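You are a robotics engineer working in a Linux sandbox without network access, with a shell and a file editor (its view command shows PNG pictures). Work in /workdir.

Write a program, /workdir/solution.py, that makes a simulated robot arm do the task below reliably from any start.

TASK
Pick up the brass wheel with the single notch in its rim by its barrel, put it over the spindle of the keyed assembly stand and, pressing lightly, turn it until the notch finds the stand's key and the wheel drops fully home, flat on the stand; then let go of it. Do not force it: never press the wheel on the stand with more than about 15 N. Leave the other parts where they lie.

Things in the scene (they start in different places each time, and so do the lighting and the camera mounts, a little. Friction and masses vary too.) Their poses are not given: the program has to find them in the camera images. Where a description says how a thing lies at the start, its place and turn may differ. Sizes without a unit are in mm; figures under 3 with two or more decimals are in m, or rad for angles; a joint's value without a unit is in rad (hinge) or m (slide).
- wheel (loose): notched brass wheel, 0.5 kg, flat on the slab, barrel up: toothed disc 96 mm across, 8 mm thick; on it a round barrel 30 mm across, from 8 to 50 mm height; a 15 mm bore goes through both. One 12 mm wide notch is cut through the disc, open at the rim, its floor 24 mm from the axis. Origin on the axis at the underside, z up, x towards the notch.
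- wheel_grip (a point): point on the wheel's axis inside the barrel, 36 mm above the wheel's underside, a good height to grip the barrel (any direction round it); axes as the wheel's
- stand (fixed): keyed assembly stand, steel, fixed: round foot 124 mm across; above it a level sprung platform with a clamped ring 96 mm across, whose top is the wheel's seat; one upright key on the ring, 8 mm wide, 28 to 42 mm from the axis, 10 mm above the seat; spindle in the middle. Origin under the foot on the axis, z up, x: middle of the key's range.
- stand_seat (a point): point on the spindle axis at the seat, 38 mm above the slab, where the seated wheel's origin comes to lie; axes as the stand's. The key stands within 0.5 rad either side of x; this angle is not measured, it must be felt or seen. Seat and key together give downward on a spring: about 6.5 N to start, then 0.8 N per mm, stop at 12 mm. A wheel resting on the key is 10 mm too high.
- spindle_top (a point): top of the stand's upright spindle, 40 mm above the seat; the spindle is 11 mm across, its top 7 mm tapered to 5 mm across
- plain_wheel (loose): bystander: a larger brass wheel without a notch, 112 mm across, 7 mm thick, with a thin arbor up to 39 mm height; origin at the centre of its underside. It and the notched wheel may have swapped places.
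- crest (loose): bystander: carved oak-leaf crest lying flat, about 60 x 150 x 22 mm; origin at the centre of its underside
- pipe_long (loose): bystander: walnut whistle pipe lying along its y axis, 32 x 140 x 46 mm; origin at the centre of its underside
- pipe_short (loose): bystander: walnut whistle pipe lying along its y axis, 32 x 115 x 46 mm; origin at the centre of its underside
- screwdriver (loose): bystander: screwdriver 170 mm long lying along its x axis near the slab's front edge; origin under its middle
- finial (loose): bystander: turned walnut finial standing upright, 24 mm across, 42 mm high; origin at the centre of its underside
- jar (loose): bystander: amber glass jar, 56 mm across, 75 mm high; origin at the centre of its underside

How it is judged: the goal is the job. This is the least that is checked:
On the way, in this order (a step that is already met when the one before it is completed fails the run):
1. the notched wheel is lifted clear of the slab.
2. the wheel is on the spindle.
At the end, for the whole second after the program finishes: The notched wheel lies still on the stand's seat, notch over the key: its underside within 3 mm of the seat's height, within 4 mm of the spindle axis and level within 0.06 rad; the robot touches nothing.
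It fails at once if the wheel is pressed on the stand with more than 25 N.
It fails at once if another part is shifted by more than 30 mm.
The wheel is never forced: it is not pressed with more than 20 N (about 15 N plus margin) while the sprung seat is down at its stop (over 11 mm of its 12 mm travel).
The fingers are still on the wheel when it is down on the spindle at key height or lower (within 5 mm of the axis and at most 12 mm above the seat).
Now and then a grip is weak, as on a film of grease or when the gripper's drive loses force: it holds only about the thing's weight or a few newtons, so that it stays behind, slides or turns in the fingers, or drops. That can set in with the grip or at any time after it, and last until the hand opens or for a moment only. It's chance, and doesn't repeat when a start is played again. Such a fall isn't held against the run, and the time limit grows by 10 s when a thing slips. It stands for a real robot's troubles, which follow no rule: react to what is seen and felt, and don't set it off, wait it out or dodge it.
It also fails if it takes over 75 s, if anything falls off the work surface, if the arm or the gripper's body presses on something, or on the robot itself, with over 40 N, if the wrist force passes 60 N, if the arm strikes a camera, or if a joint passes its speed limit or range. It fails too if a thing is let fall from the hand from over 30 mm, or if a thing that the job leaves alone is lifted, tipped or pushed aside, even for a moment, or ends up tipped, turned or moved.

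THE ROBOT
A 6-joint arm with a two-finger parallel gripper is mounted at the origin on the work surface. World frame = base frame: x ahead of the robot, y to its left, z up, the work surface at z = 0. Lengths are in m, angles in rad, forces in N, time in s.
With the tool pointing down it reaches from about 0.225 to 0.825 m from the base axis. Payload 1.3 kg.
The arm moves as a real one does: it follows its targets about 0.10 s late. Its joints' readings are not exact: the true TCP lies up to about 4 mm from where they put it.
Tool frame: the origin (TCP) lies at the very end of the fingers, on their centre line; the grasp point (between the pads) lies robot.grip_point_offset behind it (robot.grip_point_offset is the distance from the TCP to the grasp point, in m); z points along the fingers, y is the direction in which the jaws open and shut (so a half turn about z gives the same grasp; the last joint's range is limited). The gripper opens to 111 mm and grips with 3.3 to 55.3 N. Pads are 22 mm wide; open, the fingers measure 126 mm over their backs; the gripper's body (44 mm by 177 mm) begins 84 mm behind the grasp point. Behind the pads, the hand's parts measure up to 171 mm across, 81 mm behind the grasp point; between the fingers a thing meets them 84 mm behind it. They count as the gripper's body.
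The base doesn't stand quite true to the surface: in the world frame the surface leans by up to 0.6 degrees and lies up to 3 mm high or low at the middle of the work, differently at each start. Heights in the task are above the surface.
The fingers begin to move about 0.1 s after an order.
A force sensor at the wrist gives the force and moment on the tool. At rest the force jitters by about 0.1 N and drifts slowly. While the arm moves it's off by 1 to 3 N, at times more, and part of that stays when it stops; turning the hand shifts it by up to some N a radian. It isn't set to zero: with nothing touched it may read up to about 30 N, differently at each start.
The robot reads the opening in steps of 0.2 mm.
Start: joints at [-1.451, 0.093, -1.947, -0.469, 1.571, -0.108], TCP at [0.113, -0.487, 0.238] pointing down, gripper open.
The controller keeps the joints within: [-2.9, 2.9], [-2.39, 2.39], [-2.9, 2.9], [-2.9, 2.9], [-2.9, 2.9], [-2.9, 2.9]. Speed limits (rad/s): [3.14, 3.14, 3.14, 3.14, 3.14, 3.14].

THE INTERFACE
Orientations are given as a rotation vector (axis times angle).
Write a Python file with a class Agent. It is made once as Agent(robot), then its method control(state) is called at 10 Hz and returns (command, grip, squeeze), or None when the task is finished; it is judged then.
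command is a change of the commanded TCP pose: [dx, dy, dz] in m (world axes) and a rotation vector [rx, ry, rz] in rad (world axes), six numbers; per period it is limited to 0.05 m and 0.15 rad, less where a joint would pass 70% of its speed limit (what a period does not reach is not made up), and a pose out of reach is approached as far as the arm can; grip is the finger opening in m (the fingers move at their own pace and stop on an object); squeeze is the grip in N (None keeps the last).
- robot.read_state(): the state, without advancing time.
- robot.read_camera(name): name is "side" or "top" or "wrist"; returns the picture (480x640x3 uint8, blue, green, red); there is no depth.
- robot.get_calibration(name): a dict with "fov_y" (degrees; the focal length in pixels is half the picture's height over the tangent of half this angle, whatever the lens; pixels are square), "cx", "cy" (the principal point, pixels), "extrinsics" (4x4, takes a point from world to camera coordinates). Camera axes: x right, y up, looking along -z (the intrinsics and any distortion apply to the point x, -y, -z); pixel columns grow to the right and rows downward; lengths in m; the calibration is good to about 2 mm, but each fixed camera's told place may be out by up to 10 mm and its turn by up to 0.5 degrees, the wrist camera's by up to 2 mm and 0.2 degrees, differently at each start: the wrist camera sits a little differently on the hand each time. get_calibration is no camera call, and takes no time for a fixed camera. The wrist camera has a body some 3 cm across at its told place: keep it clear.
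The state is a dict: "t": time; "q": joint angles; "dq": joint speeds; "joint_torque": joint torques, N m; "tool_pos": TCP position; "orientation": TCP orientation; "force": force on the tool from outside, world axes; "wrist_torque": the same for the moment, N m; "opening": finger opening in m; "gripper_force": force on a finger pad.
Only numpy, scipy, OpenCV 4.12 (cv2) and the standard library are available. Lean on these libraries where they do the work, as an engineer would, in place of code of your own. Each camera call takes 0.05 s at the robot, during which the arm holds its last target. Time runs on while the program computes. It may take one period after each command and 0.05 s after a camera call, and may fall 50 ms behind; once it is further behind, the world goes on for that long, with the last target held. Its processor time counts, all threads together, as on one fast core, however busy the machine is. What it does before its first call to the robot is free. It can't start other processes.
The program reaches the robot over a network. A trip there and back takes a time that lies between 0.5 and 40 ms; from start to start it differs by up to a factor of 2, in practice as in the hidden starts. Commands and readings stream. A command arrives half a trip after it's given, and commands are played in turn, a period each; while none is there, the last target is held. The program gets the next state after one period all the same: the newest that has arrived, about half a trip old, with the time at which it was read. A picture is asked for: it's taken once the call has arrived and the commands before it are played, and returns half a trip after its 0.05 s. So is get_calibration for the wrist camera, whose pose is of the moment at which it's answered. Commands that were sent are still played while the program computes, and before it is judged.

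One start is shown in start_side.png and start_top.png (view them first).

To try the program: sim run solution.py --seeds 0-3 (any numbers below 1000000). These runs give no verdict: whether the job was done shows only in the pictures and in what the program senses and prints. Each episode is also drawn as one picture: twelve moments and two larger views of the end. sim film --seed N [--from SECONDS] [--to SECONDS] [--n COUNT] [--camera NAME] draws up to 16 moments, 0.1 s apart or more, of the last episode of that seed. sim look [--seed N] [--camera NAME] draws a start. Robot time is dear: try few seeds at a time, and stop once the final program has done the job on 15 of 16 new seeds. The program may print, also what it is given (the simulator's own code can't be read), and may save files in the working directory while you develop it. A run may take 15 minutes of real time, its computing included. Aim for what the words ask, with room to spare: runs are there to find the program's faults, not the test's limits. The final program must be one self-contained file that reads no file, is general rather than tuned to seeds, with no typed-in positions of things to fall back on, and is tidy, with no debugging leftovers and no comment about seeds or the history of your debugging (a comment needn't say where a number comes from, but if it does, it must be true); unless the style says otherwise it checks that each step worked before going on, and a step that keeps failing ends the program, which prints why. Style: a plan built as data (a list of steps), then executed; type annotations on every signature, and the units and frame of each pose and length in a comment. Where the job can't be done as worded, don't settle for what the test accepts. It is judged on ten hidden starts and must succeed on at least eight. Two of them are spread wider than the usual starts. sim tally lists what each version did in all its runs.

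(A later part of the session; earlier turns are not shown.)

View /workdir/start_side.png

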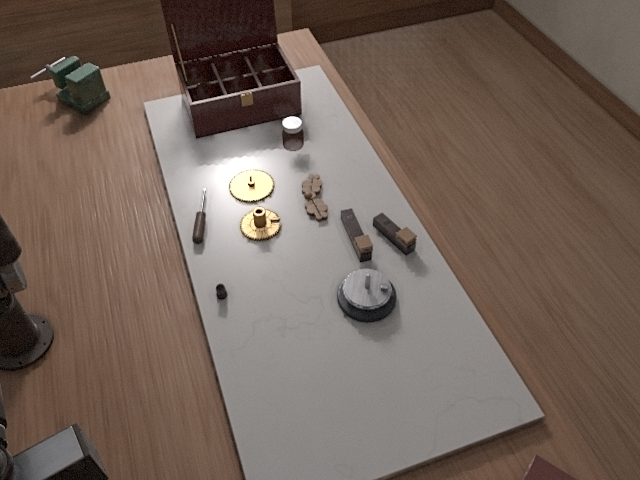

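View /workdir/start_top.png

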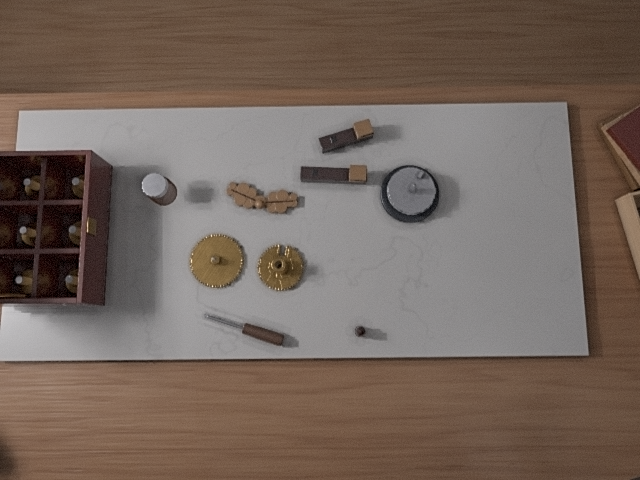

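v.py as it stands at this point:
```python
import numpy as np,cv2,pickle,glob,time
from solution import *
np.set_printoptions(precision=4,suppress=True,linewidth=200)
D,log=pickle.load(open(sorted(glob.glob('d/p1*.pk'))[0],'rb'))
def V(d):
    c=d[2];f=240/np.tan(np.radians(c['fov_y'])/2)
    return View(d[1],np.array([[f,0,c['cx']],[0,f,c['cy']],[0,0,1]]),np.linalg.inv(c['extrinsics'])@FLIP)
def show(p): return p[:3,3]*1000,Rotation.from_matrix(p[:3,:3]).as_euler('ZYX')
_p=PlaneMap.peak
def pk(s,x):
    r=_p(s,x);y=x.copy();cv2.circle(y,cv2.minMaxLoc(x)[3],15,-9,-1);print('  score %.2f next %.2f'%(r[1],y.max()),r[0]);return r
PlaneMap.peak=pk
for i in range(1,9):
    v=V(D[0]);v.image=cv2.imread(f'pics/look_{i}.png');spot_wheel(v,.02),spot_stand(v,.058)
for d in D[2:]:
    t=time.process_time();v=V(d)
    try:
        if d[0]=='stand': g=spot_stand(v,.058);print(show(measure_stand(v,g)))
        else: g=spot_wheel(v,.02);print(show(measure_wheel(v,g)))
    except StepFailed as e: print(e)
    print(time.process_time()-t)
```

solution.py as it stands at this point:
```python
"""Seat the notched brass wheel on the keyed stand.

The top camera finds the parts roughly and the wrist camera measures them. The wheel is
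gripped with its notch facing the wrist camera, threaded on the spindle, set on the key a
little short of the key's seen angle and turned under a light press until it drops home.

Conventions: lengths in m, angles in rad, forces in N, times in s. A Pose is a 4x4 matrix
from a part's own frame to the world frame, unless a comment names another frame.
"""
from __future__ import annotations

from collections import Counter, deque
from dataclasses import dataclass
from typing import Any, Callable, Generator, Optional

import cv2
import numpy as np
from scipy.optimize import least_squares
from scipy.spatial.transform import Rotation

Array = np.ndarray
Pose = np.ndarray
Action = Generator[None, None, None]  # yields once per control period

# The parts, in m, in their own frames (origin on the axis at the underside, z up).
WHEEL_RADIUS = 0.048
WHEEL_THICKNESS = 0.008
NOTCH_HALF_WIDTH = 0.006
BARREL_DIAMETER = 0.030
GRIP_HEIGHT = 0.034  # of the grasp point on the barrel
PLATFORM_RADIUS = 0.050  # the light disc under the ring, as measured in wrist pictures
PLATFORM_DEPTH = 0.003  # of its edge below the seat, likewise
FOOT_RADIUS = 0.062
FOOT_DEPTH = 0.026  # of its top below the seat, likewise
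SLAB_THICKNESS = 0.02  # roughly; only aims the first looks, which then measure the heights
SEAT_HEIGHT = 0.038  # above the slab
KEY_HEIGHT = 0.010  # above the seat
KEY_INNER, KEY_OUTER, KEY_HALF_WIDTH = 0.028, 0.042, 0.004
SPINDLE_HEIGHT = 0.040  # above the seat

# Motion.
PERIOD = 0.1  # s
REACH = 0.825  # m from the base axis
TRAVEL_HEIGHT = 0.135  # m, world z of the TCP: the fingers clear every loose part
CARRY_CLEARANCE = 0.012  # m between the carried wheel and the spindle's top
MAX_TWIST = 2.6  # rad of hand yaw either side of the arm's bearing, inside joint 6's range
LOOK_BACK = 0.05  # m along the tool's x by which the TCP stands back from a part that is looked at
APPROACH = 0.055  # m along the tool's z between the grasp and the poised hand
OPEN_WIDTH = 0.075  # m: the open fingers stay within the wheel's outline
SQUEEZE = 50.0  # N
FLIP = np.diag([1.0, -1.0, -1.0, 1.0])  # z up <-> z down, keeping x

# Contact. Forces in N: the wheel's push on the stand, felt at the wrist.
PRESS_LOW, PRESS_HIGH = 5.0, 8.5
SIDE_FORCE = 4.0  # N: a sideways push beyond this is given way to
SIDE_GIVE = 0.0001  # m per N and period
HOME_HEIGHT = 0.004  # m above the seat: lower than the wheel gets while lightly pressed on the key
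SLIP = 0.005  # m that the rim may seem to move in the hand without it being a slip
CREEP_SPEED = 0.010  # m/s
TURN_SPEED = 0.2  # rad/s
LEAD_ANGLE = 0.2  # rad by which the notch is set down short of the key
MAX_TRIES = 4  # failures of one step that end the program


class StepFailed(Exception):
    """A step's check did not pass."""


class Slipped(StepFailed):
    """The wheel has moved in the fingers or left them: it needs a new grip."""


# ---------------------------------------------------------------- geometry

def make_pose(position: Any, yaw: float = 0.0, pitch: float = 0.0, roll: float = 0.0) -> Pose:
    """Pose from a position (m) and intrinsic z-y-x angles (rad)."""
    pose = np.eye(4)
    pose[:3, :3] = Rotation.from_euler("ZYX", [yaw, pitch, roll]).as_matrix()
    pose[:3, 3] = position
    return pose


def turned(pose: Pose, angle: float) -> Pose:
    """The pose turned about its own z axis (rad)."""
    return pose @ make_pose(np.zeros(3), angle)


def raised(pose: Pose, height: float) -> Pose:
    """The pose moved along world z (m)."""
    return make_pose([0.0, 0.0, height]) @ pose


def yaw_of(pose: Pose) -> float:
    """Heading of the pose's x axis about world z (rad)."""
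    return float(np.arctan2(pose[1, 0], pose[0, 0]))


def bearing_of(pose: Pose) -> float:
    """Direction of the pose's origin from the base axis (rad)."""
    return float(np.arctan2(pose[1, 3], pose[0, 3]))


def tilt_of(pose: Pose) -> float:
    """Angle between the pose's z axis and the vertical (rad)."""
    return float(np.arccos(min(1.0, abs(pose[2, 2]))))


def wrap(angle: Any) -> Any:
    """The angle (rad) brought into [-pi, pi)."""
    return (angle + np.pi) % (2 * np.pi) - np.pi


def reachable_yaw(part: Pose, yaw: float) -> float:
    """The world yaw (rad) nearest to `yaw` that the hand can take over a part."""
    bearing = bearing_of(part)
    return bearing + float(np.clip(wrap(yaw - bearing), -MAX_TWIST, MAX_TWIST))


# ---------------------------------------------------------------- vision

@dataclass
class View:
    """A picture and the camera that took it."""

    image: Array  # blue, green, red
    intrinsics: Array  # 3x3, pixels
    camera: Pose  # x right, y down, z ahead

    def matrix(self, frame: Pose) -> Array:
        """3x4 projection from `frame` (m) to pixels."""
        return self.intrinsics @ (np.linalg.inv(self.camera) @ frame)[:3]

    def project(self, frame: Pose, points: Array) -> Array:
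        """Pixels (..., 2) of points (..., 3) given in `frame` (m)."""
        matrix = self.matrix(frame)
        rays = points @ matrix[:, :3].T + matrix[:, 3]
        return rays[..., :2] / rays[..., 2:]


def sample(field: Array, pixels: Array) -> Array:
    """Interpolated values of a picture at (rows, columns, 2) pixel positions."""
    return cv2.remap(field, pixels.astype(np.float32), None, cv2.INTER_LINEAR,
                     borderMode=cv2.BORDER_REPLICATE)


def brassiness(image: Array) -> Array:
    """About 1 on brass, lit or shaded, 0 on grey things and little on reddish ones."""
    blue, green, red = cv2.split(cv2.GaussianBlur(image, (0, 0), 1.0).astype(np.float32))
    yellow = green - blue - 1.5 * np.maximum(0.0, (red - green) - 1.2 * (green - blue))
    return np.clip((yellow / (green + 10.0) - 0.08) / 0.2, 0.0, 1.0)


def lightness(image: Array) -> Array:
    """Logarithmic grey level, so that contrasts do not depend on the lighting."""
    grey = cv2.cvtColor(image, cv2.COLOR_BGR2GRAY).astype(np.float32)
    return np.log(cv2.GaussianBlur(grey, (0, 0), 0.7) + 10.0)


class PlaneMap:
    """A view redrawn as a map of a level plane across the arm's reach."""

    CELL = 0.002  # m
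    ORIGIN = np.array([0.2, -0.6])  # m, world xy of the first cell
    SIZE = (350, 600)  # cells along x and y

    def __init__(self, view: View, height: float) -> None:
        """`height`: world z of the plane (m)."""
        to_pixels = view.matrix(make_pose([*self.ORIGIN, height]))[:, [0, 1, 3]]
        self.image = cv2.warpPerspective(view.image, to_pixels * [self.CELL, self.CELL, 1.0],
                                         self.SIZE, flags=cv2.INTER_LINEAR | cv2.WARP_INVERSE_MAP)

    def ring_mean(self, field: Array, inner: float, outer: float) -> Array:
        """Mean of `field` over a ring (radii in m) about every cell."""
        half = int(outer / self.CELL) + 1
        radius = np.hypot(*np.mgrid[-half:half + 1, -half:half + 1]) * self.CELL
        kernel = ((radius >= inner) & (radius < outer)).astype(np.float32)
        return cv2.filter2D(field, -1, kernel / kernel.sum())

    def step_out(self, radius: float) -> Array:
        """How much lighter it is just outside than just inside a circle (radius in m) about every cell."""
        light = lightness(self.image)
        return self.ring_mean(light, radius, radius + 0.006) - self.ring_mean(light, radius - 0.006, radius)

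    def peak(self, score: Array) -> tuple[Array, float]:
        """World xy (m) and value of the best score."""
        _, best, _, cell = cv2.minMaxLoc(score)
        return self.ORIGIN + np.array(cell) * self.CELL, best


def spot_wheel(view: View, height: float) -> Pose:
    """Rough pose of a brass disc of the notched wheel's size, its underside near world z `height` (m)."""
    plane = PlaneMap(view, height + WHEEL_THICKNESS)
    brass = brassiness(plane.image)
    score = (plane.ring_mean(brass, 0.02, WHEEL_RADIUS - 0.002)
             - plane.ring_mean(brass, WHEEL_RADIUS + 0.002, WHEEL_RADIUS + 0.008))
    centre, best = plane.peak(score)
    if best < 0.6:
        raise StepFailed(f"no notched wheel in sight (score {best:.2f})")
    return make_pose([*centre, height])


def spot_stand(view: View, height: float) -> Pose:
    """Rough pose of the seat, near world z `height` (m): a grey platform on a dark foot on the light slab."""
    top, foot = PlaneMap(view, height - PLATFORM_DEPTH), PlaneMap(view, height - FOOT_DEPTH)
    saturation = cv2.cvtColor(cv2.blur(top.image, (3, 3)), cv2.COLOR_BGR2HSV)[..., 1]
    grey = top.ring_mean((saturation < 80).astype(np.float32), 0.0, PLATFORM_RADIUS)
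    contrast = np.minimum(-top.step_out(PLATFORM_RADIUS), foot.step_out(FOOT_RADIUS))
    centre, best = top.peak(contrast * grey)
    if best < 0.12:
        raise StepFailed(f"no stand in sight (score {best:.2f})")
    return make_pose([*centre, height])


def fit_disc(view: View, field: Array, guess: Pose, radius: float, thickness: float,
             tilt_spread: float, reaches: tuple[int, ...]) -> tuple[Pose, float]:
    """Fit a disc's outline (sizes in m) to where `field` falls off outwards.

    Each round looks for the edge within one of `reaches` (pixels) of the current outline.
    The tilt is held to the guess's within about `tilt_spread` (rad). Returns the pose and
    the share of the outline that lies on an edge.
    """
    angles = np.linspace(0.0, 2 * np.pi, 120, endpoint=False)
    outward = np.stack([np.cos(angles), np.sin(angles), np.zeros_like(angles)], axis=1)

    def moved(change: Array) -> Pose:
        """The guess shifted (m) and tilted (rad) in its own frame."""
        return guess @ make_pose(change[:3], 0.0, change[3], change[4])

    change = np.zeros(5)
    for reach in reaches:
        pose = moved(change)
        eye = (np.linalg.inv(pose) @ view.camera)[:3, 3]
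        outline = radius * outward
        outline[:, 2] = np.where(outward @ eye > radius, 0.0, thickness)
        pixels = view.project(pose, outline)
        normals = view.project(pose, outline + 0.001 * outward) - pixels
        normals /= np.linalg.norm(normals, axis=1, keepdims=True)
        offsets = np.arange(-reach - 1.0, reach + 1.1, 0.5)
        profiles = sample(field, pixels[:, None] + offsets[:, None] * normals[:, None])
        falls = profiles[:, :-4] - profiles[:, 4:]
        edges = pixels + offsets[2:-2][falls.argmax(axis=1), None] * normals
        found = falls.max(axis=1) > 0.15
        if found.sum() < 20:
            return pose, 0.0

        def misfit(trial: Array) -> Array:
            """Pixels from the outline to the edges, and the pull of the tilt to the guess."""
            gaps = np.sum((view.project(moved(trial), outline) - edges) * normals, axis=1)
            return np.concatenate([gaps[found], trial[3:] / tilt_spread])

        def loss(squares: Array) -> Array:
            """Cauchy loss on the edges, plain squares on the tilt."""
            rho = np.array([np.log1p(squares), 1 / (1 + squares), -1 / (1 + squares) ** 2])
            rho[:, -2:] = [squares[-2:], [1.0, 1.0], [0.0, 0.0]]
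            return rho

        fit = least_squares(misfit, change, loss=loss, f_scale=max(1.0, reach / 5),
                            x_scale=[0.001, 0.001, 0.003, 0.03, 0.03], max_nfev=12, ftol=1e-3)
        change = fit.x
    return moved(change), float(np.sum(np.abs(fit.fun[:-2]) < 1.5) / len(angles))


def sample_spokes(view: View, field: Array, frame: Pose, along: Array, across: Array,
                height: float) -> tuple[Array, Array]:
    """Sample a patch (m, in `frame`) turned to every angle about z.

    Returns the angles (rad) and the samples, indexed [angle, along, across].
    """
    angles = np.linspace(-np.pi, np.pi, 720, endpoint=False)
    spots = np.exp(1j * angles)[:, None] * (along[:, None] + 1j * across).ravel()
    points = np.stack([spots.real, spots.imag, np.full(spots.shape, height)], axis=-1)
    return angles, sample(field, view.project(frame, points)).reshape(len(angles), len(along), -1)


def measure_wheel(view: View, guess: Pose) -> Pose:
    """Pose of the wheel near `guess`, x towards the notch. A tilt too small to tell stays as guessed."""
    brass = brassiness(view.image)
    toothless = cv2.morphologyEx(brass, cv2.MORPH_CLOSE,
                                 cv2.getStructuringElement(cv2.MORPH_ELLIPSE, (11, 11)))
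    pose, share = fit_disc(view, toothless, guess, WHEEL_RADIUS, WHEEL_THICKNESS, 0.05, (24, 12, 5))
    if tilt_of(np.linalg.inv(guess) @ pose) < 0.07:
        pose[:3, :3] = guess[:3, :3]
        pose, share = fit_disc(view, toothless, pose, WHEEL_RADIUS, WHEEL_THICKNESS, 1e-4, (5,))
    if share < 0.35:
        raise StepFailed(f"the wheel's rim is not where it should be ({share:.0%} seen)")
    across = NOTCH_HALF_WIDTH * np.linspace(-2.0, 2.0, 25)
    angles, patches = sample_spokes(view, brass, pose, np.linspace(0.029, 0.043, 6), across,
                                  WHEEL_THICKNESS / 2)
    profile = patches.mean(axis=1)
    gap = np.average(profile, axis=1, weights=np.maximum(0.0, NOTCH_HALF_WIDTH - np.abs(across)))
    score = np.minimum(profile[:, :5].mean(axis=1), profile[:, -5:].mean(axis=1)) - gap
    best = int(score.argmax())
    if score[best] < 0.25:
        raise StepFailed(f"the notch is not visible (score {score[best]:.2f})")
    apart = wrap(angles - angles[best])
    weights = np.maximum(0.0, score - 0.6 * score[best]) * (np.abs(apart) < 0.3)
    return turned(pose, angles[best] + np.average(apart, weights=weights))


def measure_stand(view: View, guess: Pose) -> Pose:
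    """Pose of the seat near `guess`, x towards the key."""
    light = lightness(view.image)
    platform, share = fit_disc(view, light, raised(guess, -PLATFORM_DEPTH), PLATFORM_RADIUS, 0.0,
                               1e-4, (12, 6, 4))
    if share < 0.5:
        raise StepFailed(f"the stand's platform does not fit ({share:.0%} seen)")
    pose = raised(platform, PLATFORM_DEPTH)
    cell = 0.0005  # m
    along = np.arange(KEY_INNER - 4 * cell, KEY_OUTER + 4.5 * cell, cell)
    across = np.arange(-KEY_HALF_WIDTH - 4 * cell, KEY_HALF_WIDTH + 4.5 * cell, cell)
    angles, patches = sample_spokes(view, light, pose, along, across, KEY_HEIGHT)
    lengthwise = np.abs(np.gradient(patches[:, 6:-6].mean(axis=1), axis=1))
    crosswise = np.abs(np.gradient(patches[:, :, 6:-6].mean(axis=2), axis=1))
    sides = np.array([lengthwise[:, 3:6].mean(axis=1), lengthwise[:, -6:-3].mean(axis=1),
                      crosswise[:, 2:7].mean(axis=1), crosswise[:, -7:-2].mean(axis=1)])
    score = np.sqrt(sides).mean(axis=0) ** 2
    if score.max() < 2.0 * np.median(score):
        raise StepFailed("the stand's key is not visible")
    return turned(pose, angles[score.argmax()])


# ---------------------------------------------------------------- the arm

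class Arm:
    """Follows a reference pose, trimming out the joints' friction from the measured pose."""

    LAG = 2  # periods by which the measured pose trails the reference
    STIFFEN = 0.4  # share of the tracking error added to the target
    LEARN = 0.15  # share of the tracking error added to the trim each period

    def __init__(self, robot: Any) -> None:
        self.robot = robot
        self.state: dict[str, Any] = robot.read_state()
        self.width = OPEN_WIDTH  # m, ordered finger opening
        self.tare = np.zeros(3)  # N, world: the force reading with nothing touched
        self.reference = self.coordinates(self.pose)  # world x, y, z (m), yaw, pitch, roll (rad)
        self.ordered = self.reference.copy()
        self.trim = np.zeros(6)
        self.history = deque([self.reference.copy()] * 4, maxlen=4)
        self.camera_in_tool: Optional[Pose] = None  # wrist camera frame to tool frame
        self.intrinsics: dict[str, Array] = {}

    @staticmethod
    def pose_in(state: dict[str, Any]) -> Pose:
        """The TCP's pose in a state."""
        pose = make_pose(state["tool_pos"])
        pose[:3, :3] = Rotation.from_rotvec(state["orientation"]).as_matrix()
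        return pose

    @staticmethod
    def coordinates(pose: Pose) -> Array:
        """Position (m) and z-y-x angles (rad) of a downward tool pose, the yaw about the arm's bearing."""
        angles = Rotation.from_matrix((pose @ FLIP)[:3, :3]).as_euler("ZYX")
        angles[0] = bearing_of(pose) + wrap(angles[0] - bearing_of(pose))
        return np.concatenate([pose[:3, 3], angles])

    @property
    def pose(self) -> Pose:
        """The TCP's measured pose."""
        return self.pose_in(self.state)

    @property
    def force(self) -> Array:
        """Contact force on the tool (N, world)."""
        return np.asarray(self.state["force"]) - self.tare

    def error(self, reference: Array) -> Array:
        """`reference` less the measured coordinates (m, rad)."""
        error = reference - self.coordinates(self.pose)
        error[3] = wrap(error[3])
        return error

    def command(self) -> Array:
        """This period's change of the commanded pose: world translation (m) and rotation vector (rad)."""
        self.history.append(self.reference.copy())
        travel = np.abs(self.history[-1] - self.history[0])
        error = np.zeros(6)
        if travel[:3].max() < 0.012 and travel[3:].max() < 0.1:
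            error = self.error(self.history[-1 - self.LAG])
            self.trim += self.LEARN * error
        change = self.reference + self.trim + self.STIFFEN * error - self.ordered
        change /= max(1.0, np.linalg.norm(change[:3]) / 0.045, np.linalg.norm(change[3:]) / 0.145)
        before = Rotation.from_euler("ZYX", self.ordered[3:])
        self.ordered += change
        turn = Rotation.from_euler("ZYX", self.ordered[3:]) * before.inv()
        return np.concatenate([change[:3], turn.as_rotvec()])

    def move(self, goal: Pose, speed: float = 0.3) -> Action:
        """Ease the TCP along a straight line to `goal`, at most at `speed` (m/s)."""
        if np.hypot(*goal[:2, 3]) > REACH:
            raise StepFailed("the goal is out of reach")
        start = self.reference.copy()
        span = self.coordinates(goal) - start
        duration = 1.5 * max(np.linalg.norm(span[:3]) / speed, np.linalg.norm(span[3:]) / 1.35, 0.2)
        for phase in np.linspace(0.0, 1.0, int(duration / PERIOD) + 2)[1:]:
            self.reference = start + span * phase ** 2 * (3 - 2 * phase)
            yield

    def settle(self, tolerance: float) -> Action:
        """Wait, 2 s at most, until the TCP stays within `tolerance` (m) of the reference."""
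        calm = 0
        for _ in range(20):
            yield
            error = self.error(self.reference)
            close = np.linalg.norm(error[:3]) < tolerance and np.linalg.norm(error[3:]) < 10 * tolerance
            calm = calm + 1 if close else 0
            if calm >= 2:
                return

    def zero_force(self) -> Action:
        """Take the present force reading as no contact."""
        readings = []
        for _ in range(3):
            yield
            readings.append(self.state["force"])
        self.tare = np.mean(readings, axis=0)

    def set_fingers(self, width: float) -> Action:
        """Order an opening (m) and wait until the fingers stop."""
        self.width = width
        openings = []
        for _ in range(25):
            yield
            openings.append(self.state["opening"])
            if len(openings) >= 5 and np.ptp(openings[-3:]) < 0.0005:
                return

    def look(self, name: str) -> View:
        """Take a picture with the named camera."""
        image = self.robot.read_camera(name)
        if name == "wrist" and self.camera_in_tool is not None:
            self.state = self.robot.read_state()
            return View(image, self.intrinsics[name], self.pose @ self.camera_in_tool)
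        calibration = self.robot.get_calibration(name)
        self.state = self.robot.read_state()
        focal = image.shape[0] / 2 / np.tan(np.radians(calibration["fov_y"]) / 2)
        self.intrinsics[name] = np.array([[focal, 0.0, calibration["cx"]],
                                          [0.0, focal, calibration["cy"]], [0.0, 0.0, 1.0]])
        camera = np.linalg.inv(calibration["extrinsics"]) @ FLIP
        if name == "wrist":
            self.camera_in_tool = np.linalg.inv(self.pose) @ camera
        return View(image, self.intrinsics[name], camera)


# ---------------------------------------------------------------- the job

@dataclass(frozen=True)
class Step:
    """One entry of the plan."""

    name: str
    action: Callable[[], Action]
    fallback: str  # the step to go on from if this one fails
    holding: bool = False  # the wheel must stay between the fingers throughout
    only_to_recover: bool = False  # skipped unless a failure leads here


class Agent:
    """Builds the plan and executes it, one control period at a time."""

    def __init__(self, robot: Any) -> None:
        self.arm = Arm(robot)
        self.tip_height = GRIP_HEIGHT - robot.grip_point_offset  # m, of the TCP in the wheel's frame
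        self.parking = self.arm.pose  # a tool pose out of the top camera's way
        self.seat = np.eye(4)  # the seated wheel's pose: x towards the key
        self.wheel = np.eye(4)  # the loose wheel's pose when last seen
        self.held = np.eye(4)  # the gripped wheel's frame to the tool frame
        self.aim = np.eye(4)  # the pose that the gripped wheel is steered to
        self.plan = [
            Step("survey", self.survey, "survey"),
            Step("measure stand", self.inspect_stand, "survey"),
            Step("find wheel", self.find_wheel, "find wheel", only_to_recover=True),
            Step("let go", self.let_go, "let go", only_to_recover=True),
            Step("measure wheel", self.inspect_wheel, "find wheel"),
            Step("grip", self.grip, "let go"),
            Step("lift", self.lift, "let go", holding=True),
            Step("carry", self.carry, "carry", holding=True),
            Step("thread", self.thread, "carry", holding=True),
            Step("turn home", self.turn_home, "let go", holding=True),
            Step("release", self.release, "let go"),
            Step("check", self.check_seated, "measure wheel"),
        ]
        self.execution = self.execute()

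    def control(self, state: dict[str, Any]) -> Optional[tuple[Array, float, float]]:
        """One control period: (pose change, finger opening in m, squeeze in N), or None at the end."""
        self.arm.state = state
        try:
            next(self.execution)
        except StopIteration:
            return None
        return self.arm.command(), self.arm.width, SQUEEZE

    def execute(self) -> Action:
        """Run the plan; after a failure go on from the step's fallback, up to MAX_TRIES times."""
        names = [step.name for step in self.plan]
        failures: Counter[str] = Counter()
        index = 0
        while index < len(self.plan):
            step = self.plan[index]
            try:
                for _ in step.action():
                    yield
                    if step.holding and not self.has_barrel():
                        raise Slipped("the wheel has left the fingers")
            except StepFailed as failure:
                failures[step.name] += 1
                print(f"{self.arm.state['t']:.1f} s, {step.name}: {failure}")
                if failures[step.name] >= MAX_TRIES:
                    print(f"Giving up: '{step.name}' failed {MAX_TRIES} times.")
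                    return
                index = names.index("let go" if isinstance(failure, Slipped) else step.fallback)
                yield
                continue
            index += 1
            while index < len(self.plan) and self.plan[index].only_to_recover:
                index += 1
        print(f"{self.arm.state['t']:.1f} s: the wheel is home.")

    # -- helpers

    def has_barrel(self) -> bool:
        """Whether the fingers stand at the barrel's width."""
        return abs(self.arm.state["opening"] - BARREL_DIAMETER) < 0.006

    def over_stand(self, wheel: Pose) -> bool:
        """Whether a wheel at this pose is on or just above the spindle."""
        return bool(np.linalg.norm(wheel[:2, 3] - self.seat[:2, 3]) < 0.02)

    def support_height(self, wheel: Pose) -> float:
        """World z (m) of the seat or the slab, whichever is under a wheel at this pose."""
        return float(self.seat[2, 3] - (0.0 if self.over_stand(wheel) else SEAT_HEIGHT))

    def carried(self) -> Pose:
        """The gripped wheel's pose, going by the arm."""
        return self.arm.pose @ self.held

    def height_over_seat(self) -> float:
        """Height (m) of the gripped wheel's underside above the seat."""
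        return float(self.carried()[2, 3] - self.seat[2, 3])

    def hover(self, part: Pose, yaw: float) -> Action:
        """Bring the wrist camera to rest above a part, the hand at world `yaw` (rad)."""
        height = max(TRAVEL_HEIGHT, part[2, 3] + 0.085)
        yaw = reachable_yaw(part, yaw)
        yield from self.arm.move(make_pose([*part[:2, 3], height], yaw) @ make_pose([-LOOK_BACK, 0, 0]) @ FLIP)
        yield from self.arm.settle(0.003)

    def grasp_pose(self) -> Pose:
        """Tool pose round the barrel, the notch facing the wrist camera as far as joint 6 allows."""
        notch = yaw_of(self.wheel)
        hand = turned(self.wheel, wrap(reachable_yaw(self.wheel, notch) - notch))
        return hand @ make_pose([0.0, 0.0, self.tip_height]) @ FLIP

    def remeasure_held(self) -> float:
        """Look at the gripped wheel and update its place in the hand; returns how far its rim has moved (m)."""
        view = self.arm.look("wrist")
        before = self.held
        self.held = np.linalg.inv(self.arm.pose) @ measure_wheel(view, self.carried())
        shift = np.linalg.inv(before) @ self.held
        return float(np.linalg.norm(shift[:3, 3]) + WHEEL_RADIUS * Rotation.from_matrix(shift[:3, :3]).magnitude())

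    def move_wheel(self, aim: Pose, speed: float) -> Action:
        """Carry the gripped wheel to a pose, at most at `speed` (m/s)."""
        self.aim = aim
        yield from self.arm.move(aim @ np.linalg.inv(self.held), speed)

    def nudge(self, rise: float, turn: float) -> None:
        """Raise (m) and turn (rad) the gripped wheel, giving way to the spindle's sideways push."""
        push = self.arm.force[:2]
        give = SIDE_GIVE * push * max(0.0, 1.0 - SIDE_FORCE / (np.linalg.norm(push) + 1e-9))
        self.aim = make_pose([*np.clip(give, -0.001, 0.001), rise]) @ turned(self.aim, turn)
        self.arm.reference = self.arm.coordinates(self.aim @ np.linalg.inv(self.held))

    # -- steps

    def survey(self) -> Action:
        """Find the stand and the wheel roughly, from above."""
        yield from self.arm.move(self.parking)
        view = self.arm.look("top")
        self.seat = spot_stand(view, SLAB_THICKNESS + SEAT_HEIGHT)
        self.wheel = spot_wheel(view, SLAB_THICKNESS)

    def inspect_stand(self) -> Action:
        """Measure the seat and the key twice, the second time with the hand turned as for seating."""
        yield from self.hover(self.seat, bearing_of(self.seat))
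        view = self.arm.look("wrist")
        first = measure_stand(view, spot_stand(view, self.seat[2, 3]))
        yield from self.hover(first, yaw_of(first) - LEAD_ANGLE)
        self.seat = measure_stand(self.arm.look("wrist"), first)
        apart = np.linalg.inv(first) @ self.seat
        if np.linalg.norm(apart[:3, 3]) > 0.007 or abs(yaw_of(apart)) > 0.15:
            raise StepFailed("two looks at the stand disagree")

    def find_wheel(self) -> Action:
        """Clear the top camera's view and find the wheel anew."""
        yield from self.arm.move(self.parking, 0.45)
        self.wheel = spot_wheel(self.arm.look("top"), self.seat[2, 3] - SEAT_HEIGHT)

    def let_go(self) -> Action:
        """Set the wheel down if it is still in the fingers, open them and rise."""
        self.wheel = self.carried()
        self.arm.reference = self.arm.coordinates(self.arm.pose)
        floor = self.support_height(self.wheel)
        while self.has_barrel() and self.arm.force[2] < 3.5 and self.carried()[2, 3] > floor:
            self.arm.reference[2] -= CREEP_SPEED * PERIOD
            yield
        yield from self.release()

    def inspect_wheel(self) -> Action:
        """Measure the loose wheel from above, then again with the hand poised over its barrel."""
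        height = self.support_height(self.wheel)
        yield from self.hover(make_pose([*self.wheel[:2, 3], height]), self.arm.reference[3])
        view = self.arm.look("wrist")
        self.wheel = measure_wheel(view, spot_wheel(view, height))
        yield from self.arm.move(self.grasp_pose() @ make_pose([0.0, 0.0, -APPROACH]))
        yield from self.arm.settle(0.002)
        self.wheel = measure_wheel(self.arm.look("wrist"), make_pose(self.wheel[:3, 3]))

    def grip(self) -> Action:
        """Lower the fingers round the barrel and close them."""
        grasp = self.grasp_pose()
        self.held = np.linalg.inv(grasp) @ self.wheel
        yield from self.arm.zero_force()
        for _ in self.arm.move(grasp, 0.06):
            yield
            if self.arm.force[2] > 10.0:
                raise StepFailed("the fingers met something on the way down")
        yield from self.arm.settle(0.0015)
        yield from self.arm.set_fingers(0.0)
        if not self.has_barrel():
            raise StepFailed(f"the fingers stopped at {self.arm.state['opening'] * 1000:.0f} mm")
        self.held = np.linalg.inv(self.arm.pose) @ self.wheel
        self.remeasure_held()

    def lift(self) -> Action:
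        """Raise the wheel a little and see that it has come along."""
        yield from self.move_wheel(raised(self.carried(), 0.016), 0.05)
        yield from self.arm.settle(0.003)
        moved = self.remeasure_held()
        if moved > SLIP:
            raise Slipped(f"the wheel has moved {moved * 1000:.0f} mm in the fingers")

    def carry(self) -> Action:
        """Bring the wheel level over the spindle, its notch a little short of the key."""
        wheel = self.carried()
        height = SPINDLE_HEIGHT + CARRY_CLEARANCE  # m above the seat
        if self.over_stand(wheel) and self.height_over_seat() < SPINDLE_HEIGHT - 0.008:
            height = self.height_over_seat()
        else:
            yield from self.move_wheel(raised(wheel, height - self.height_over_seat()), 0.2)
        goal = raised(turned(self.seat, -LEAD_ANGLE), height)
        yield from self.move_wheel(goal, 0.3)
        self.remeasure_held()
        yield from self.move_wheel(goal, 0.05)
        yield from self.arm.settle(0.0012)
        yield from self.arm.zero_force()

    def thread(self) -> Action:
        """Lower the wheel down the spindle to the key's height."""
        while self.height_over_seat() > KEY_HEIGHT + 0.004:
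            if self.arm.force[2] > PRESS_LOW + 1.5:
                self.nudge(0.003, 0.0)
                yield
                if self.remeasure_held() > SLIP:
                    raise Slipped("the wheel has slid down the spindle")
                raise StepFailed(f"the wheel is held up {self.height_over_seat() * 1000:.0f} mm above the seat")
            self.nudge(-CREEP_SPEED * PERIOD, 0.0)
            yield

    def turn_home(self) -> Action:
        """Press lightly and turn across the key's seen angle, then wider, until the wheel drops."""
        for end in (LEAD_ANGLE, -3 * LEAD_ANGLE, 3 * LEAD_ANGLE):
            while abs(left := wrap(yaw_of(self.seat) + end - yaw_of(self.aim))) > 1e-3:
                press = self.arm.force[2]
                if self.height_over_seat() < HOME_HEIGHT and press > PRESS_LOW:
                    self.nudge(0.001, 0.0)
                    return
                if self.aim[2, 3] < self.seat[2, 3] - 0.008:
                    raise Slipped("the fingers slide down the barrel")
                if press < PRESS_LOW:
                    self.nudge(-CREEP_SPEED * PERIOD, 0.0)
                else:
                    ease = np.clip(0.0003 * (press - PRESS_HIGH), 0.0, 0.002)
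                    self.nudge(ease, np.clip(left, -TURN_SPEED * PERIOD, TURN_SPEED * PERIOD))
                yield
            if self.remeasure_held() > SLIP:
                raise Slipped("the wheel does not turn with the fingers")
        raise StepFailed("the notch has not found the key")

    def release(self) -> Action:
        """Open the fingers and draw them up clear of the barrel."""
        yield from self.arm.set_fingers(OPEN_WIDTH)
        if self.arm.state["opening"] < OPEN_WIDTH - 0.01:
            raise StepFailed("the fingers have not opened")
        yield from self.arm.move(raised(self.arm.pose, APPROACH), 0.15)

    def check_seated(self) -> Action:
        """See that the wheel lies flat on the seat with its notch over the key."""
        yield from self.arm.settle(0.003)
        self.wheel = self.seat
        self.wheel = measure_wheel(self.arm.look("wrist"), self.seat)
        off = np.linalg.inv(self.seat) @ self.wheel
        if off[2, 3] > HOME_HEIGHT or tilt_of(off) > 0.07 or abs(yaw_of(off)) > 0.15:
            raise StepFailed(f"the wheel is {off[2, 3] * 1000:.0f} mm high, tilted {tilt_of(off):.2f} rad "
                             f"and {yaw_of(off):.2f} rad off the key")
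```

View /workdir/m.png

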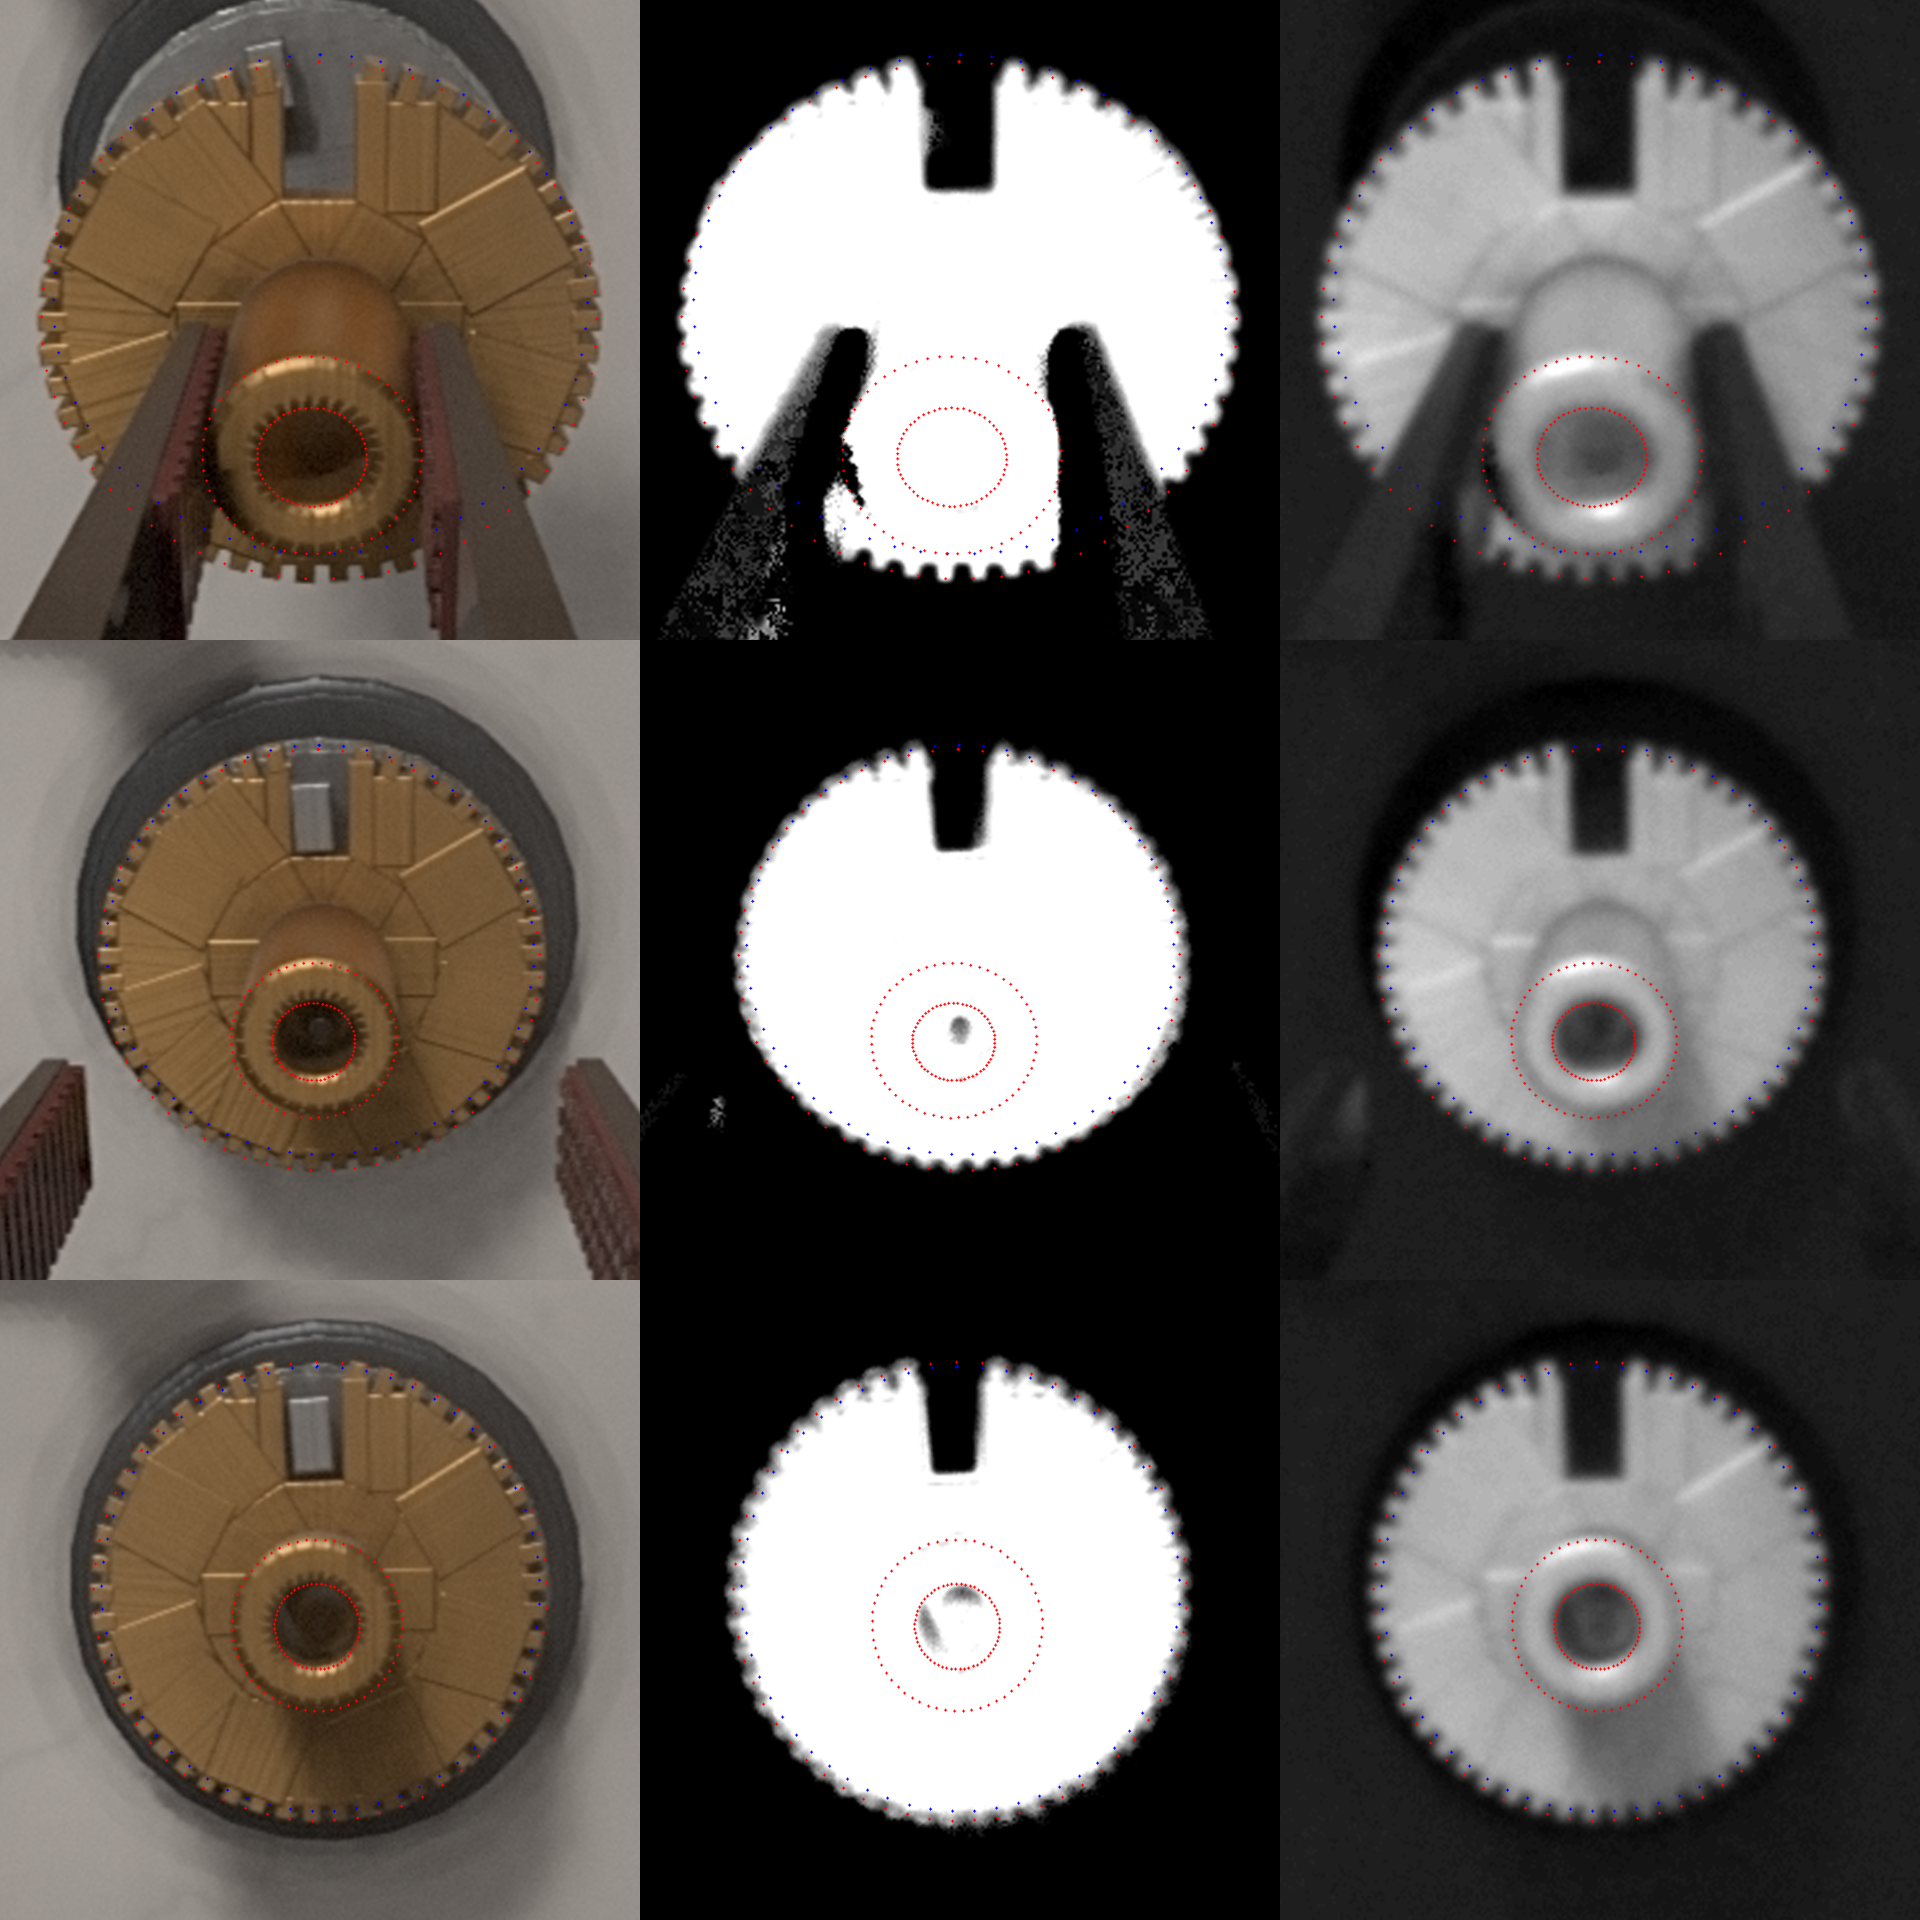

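```bash
cd /workdir; cat > edlib.py <<'E'
s=open('solution.py').read()
def rep(a,b):
    global s
    assert s.count(a)==1,a
    s=s.replace(a,b)
def between(a,b,new):
    global s
    i=s.index(a);j=s.index(b,i) if b else len(s)
    s=s[:i]+new+s[j:]
def save(): open('solution.py','w').write(s)
E
cat > ed.py <<'E'
from edlib import *
rep('''BARREL_DIAMETER = 0.030
''','''BARREL_DIAMETER = 0.030
BARREL_TOP = 0.050
BORE_RADIUS = 0.0075
''')
between('def brassiness','def lightness','''def yellowness(image: Array) -> Array:
    """Yellow chroma in grey levels: high on brass, low on grey and on reddish things."""
    blue, green, red = cv2.split(cv2.GaussianBlur(image, (0, 0), 0.8).astype(np.float32))
    return np.maximum(0.0, green - blue - 1.5 * np.maximum(0.0, (red - green) - 1.2 * (green - blue)))


def brassiness(image: Array) -> Array:
    """About 1 on brass, lit or shaded, and 0 on grey things."""
    green = cv2.GaussianBlur(image[..., 1], (0, 0), 0.8).astype(np.float32)
    return np.clip((yellowness(image) / (green + 10.0) - 0.08) / 0.2, 0.0, 1.0)


''')
between('class PlaneMap','    def step_out','''class PlaneMap:
    """A view redrawn as a square map of the xy plane of a frame."""

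    def __init__(self, view: View, frame: Pose, half_width: float, cell: float) -> None:
        """The map covers `half_width` (m) either side of the frame's origin in cells of `cell` (m)."""
        self.half_width, self.cell = half_width, cell
        to_pixels = view.matrix(frame @ make_pose([-half_width, -half_width, 0.0]))[:, [0, 1, 3]]
        cells = round(2 * half_width / cell) + 1
        self.image = cv2.warpPerspective(view.image, to_pixels * [cell, cell, 1.0], (cells, cells),
                                         flags=cv2.INTER_LINEAR | cv2.WARP_INVERSE_MAP)

    def ring_mean(self, field: Array, inner: float, outer: float,
                  heading: float = 0.0, spread: float = np.pi) -> Array:
        """Mean of `field` over a ring (radii in m) about every cell, within `spread` of `heading` (rad)."""
        half = int(outer / self.cell) + 1
        y, x = np.mgrid[-half:half + 1, -half:half + 1] * self.cell
        radius = np.hypot(x, y)
        kernel = (radius >= inner) & (radius < outer) & (np.abs(wrap(np.arctan2(y, x) - heading)) <= spread)
        return cv2.filter2D(field, -1, (kernel / kernel.sum()).astype(np.float32))

''')
between('    def peak','def sample_spokes','''    def peak(self, score: Array) -> tuple[Array, float]:
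        """Position (m, in the map's frame) and value of the best score."""
        _, best, _, cell = cv2.minMaxLoc(score)
        return np.append(np.array(cell) * self.cell - self.half_width, 0.0), best


def spot_wheel(view: View, near: Pose, within: float) -> Pose:
    """Rough pose of a brass disc of the notched wheel's size, `within` (m) of the level pose `near`."""
    plane = PlaneMap(view, raised(near, WHEEL_THICKNESS), within + WHEEL_RADIUS, 0.002)
    brass = brassiness(plane.image)
    score = (plane.ring_mean(brass, 0.02, WHEEL_RADIUS - 0.002)
             - plane.ring_mean(brass, WHEEL_RADIUS + 0.002, WHEEL_RADIUS + 0.008))
    centre, best = plane.peak(score)
    if best < 0.6:
        raise StepFailed(f"no notched wheel in sight (score {best:.2f})")
    return near @ make_pose(centre)


def spot_stand(view: View, near: Pose, within: float) -> Pose:
    """Rough pose of the seat, `within` (m) of the level pose `near`: a grey platform on a dark foot."""
    top, foot = (PlaneMap(view, raised(near, -depth), within + FOOT_RADIUS, 0.002)
                 for depth in (PLATFORM_DEPTH, FOOT_DEPTH))
    saturation = cv2.cvtColor(cv2.blur(top.image, (3, 3)), cv2.COLOR_BGR2HSV)[..., 1]
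    grey = top.ring_mean((saturation < 80).astype(np.float32), 0.0, PLATFORM_RADIUS)
    contrast = np.minimum(-top.step_out(PLATFORM_RADIUS), foot.step_out(FOOT_RADIUS))
    centre, best = top.peak(contrast * grey)
    if best < 0.12:
        raise StepFailed(f"no stand in sight (score {best:.2f})")
    return near @ make_pose(centre)


def fit_disc(view: View, field: Array, pose: Pose, radius: float, thickness: float,
             reach: int) -> tuple[Pose, float]:
    """Shift a disc (sizes in m) until its outline lies where `field` falls off outwards.

    The edge is looked for within `reach` pixels. Returns the new pose and the share of the
    outline that lies on an edge.
    """
    angles = np.linspace(0.0, 2 * np.pi, 120, endpoint=False)
    outward = np.stack([np.cos(angles), np.sin(angles), np.zeros_like(angles)], axis=1)
    eye = (np.linalg.inv(pose) @ view.camera)[:3, 3]
    outline = radius * outward
    outline[:, 2] = np.where(outward @ eye > radius, 0.0, thickness)
    pixels = view.project(pose, outline)
    normals = view.project(pose, outline + 0.001 * outward) - pixels
    normals /= np.linalg.norm(normals, axis=1, keepdims=True)
    offsets = np.arange(-reach - 1.0, reach + 1.1, 0.5)
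    profiles = sample(field, pixels[:, None] + offsets[:, None] * normals[:, None])
    falls = profiles[:, :-4] - profiles[:, 4:]
    edges = pixels + offsets[2:-2][falls.argmax(axis=1), None] * normals
    found = falls.max(axis=1) > 0.1
    if found.sum() < 20:
        return pose, 0.0

    def misfit(shift: Array) -> Array:
        """Pixels from the edges to the outline, shifted (m) in the disc's frame."""
        return np.sum((view.project(pose, outline + shift) - edges) * normals, axis=1)[found]

    fit = least_squares(misfit, np.zeros(3), loss="cauchy", f_scale=max(1.0, reach / 5),
                        x_scale=0.002, max_nfev=15, ftol=1e-3)
    return pose @ make_pose(fit.x), float(np.sum(np.abs(fit.fun) < 1.5) / len(angles))


def tilt_to_bore(view: View, pose: Pose, within: float) -> Pose:
    """Tilt the wheel about its disc until its axis runs through the bore's dark mouth, `within` (m) of it."""
    plane = PlaneMap(view, pose @ make_pose([0.0, 0.0, BARREL_TOP]), within + BARREL_DIAMETER / 2, 0.0004)
    yellow = yellowness(plane.image)
    sectors = np.array([plane.ring_mean(yellow, BORE_RADIUS + 0.001, BORE_RADIUS + 0.005, heading, np.pi / 6)
                        for heading in np.arange(6) * np.pi / 3])
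    face = (sectors.min(axis=0) + sectors.mean(axis=0)) / 2
    (x, y, _), _ = plane.peak(face - plane.ring_mean(yellow, 0.003, BORE_RADIUS))
    pivot = make_pose([0.0, 0.0, WHEEL_THICKNESS])
    lever = BARREL_TOP - WHEEL_THICKNESS
    return pose @ pivot @ make_pose(np.zeros(3), 0.0, np.arctan(x / lever), -np.arctan(y / lever)) @ np.linalg.inv(pivot)


''')
between('def measure_wheel','    if share < 0.35','''def measure_wheel(view: View, guess: Pose) -> Pose:
    """Pose of the wheel near `guess`, x towards the notch. A tilt too small to tell stays as guessed."""
    brass, yellow = brassiness(view.image), yellowness(view.image)
    yellow /= np.average(yellow, weights=brass + 1e-6) + 1.0
    toothless = cv2.morphologyEx(yellow, cv2.MORPH_CLOSE, cv2.getStructuringElement(cv2.MORPH_ELLIPSE, (11, 11)))
    pose = guess
    for reach, within in ((24, 0.02), (12, 0.008), (5, 0.004)):
        pose, _ = fit_disc(view, toothless, pose, WHEEL_RADIUS, WHEEL_THICKNESS, reach)
        pose = tilt_to_bore(view, pose, within)
    if tilt_of(np.linalg.inv(guess) @ pose) < 0.04:
        pose[:3, :3] = guess[:3, :3]
    pose, share = fit_disc(view, toothless, pose, WHEEL_RADIUS, WHEEL_THICKNESS, 5)
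''')
between('    platform, share = fit_disc','    if share < 0.5','''    platform = raised(guess, -PLATFORM_DEPTH)
    for reach in (12, 6, 4):
        platform, share = fit_disc(view, light, platform, PLATFORM_RADIUS, 0.0, reach)
''')
rep('''        self.seat = spot_stand(view, SLAB_THICKNESS + SEAT_HEIGHT)
        self.wheel = spot_wheel(view, SLAB_THICKNESS)
''','''        slab = make_pose([REACH / 2, 0.0, SLAB_THICKNESS])
        self.seat = spot_stand(view, raised(slab, SEAT_HEIGHT), SURVEY_RANGE)
        self.wheel = spot_wheel(view, slab, SURVEY_RANGE)
''')
rep('spot_stand(view, self.seat[2, 3])','spot_stand(view, self.seat, 0.05)')
rep('''        self.wheel = spot_wheel(self.arm.look("top"), self.seat[2, 3] - SEAT_HEIGHT)
''','''        slab = make_pose([REACH / 2, 0.0, self.seat[2, 3] - SEAT_HEIGHT])
        self.wheel = spot_wheel(self.arm.look("top"), slab, SURVEY_RANGE)
''')
between('        height = self.support_height(self.wheel)\n','        yield from self.arm.move(self.grasp_pose() @','''        near = make_pose([*self.wheel[:2, 3], self.support_height(self.wheel)])
        yield from self.hover(near, self.arm.reference[3])
        view = self.arm.look("wrist")
        self.wheel = measure_wheel(view, spot_wheel(view, near, 0.15))
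''')
rep('''TRAVEL_HEIGHT =''','''SURVEY_RANGE = 0.45  # m either side of the middle of the reach that the top picture is searched
TRAVEL_HEIGHT =''')
rep('while self.has_barrel() and self.arm.force[2] < 3.5 and self.carried()[2, 3] > floor:','''while (self.arm.state["opening"] > BARREL_DIAMETER / 2 and self.arm.force[2] < 3.5
               and self.arm.reference[2] > floor + self.tip_height - 0.003):''')
rep('Step("carry", self.carry, "carry"','Step("carry", self.carry, "let go"')
rep('''        yield from self.move_wheel(raised(self.carried(), 0.016), 0.05)
''','''        wheel = self.carried()
        yield from self.move_wheel(raised(make_pose(wheel[:3, 3], yaw_of(wheel)), 0.018), 0.05)
''')
rep('Raise the wheel a little and','Raise the wheel a little, level it and')
rep('settle(0.0012)','settle(0.0015)')
save()
E
python3 ed.py
cat > v.py <<'E'
import numpy as np,cv2,pickle,glob,time,sys
import solution as S
from solution import *
np.set_printoptions(precision=3,suppress=True,linewidth=200)
def show(p): return f"{np.round(p[:3,3]*1000,1)} {Rotation.from_matrix(p[:3,:3]).as_euler('ZYX')}"
_t=S.tilt_to_bore;last=[None]
def tb(*a): last[0]=_t(*a);r=last[0];last[0]=r.copy();return r
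S.tilt_to_bore=tb
for n in sys.argv[1:]:
  L=pickle.load(open(f'd/r{n}.pk','rb'))
  for k,i,g,p in L['fits']:
    w=L['views'][i];v=View(*w[3:6]);t=time.process_time()
    try:
        q=(measure_wheel if k=='wheel' else measure_stand)(v,g)
        print(f'{w[0]:.1f}',w[1],show(q),'raw tilt %.3f'%(tilt_of(last[0]) if k=='wheel' else 0),'%.3f s'%(time.process_time()-t))
    except StepFailed as e: print(w[0],e)
E
python3 v.py 12121
```

```text
5.1 measure stand [ 627.  -135.    57.9] [0.157 0.    0.   ] raw tilt 0.000 0.080 s
6.3 measure stand [ 626.5 -134.8   57.8] [ 0.157  0.    -0.   ] raw tilt 0.000 0.032 s
8.4 measure wheel [472.9 161.7  19.8] [0.797 0.    0.   ] raw tilt 0.015 0.064 s
9.7917 the wheel's rim is not where it should be (14% seen)
12.5 grip [470.  161.8  14.5] [ 0.76  -0.122  0.326] raw tilt 0.347 0.058 s
13.8 lift [471.7 162.8  33.1] [ 0.751 -0.133  0.333] raw tilt 0.357 0.058 s
16.1 carry [ 625.4 -139.1  113. ] [-0.048 -0.002 -0.009] raw tilt 0.022 0.057 s
26.9 check [ 628.2 -134.9   59.1] [0.11 0.   0.  ] raw tilt 0.015 0.056 s
27.7917 the wheel's rim is not where it should be (28% seen)
28.7 measure wheel [ 628.1 -134.3   58.2] [0.11 0.   0.  ] raw tilt 0.015 0.057 s
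31.4 grip [ 627.1 -133.8   58.8] [ 0.102  0.021 -0.004] raw tilt 0.021 0.059 s
33.7 lift [ 625.3 -133.6   72.7] [ 0.115  0.027 -0.001] raw tilt 0.027 0.059 s
38.0083 the wheel's rim is not where it should be (29% seen)
43.8 measure wheel [ 630.3 -133.8   58.4] [0.118 0.    0.   ] raw tilt 0.024 0.055 s
45.8 measure wheel [ 627.  -134.6   58.3] [0.109 0.    0.   ] raw tilt 0.015 0.054 s
48.5 grip [ 627.3 -133.9   58.8] [0.101 0.014 0.005] raw tilt 0.015 0.055 s
50.3 lift [ 627.6 -133.9   77. ] [ 0.11   0.028 -0.004] raw tilt 0.028 0.055 s
55.8833 the notch is not visible (score 0.24)
61.6 measure wheel [ 630.2 -133.7   58.6] [0.188 0.    0.   ] raw tilt 0.024 0.057 s
65.5 measure wheel [ 626.5 -134.5   58.1] [0.178 0.    0.   ] raw tilt 0.028 0.057 s
69.6 grip [ 626.9 -133.9   58.6] [0.169 0.025 0.007] raw tilt 0.026 0.058 s
70.5 lift [ 626.5 -133.8   75.1] [0.179 0.026 0.006] raw tilt 0.027 0.057 s
70.9 carry [ 627.2 -133.8   81. ] [-0.032  0.085  0.012] raw tilt 0.086 0.059 s
```

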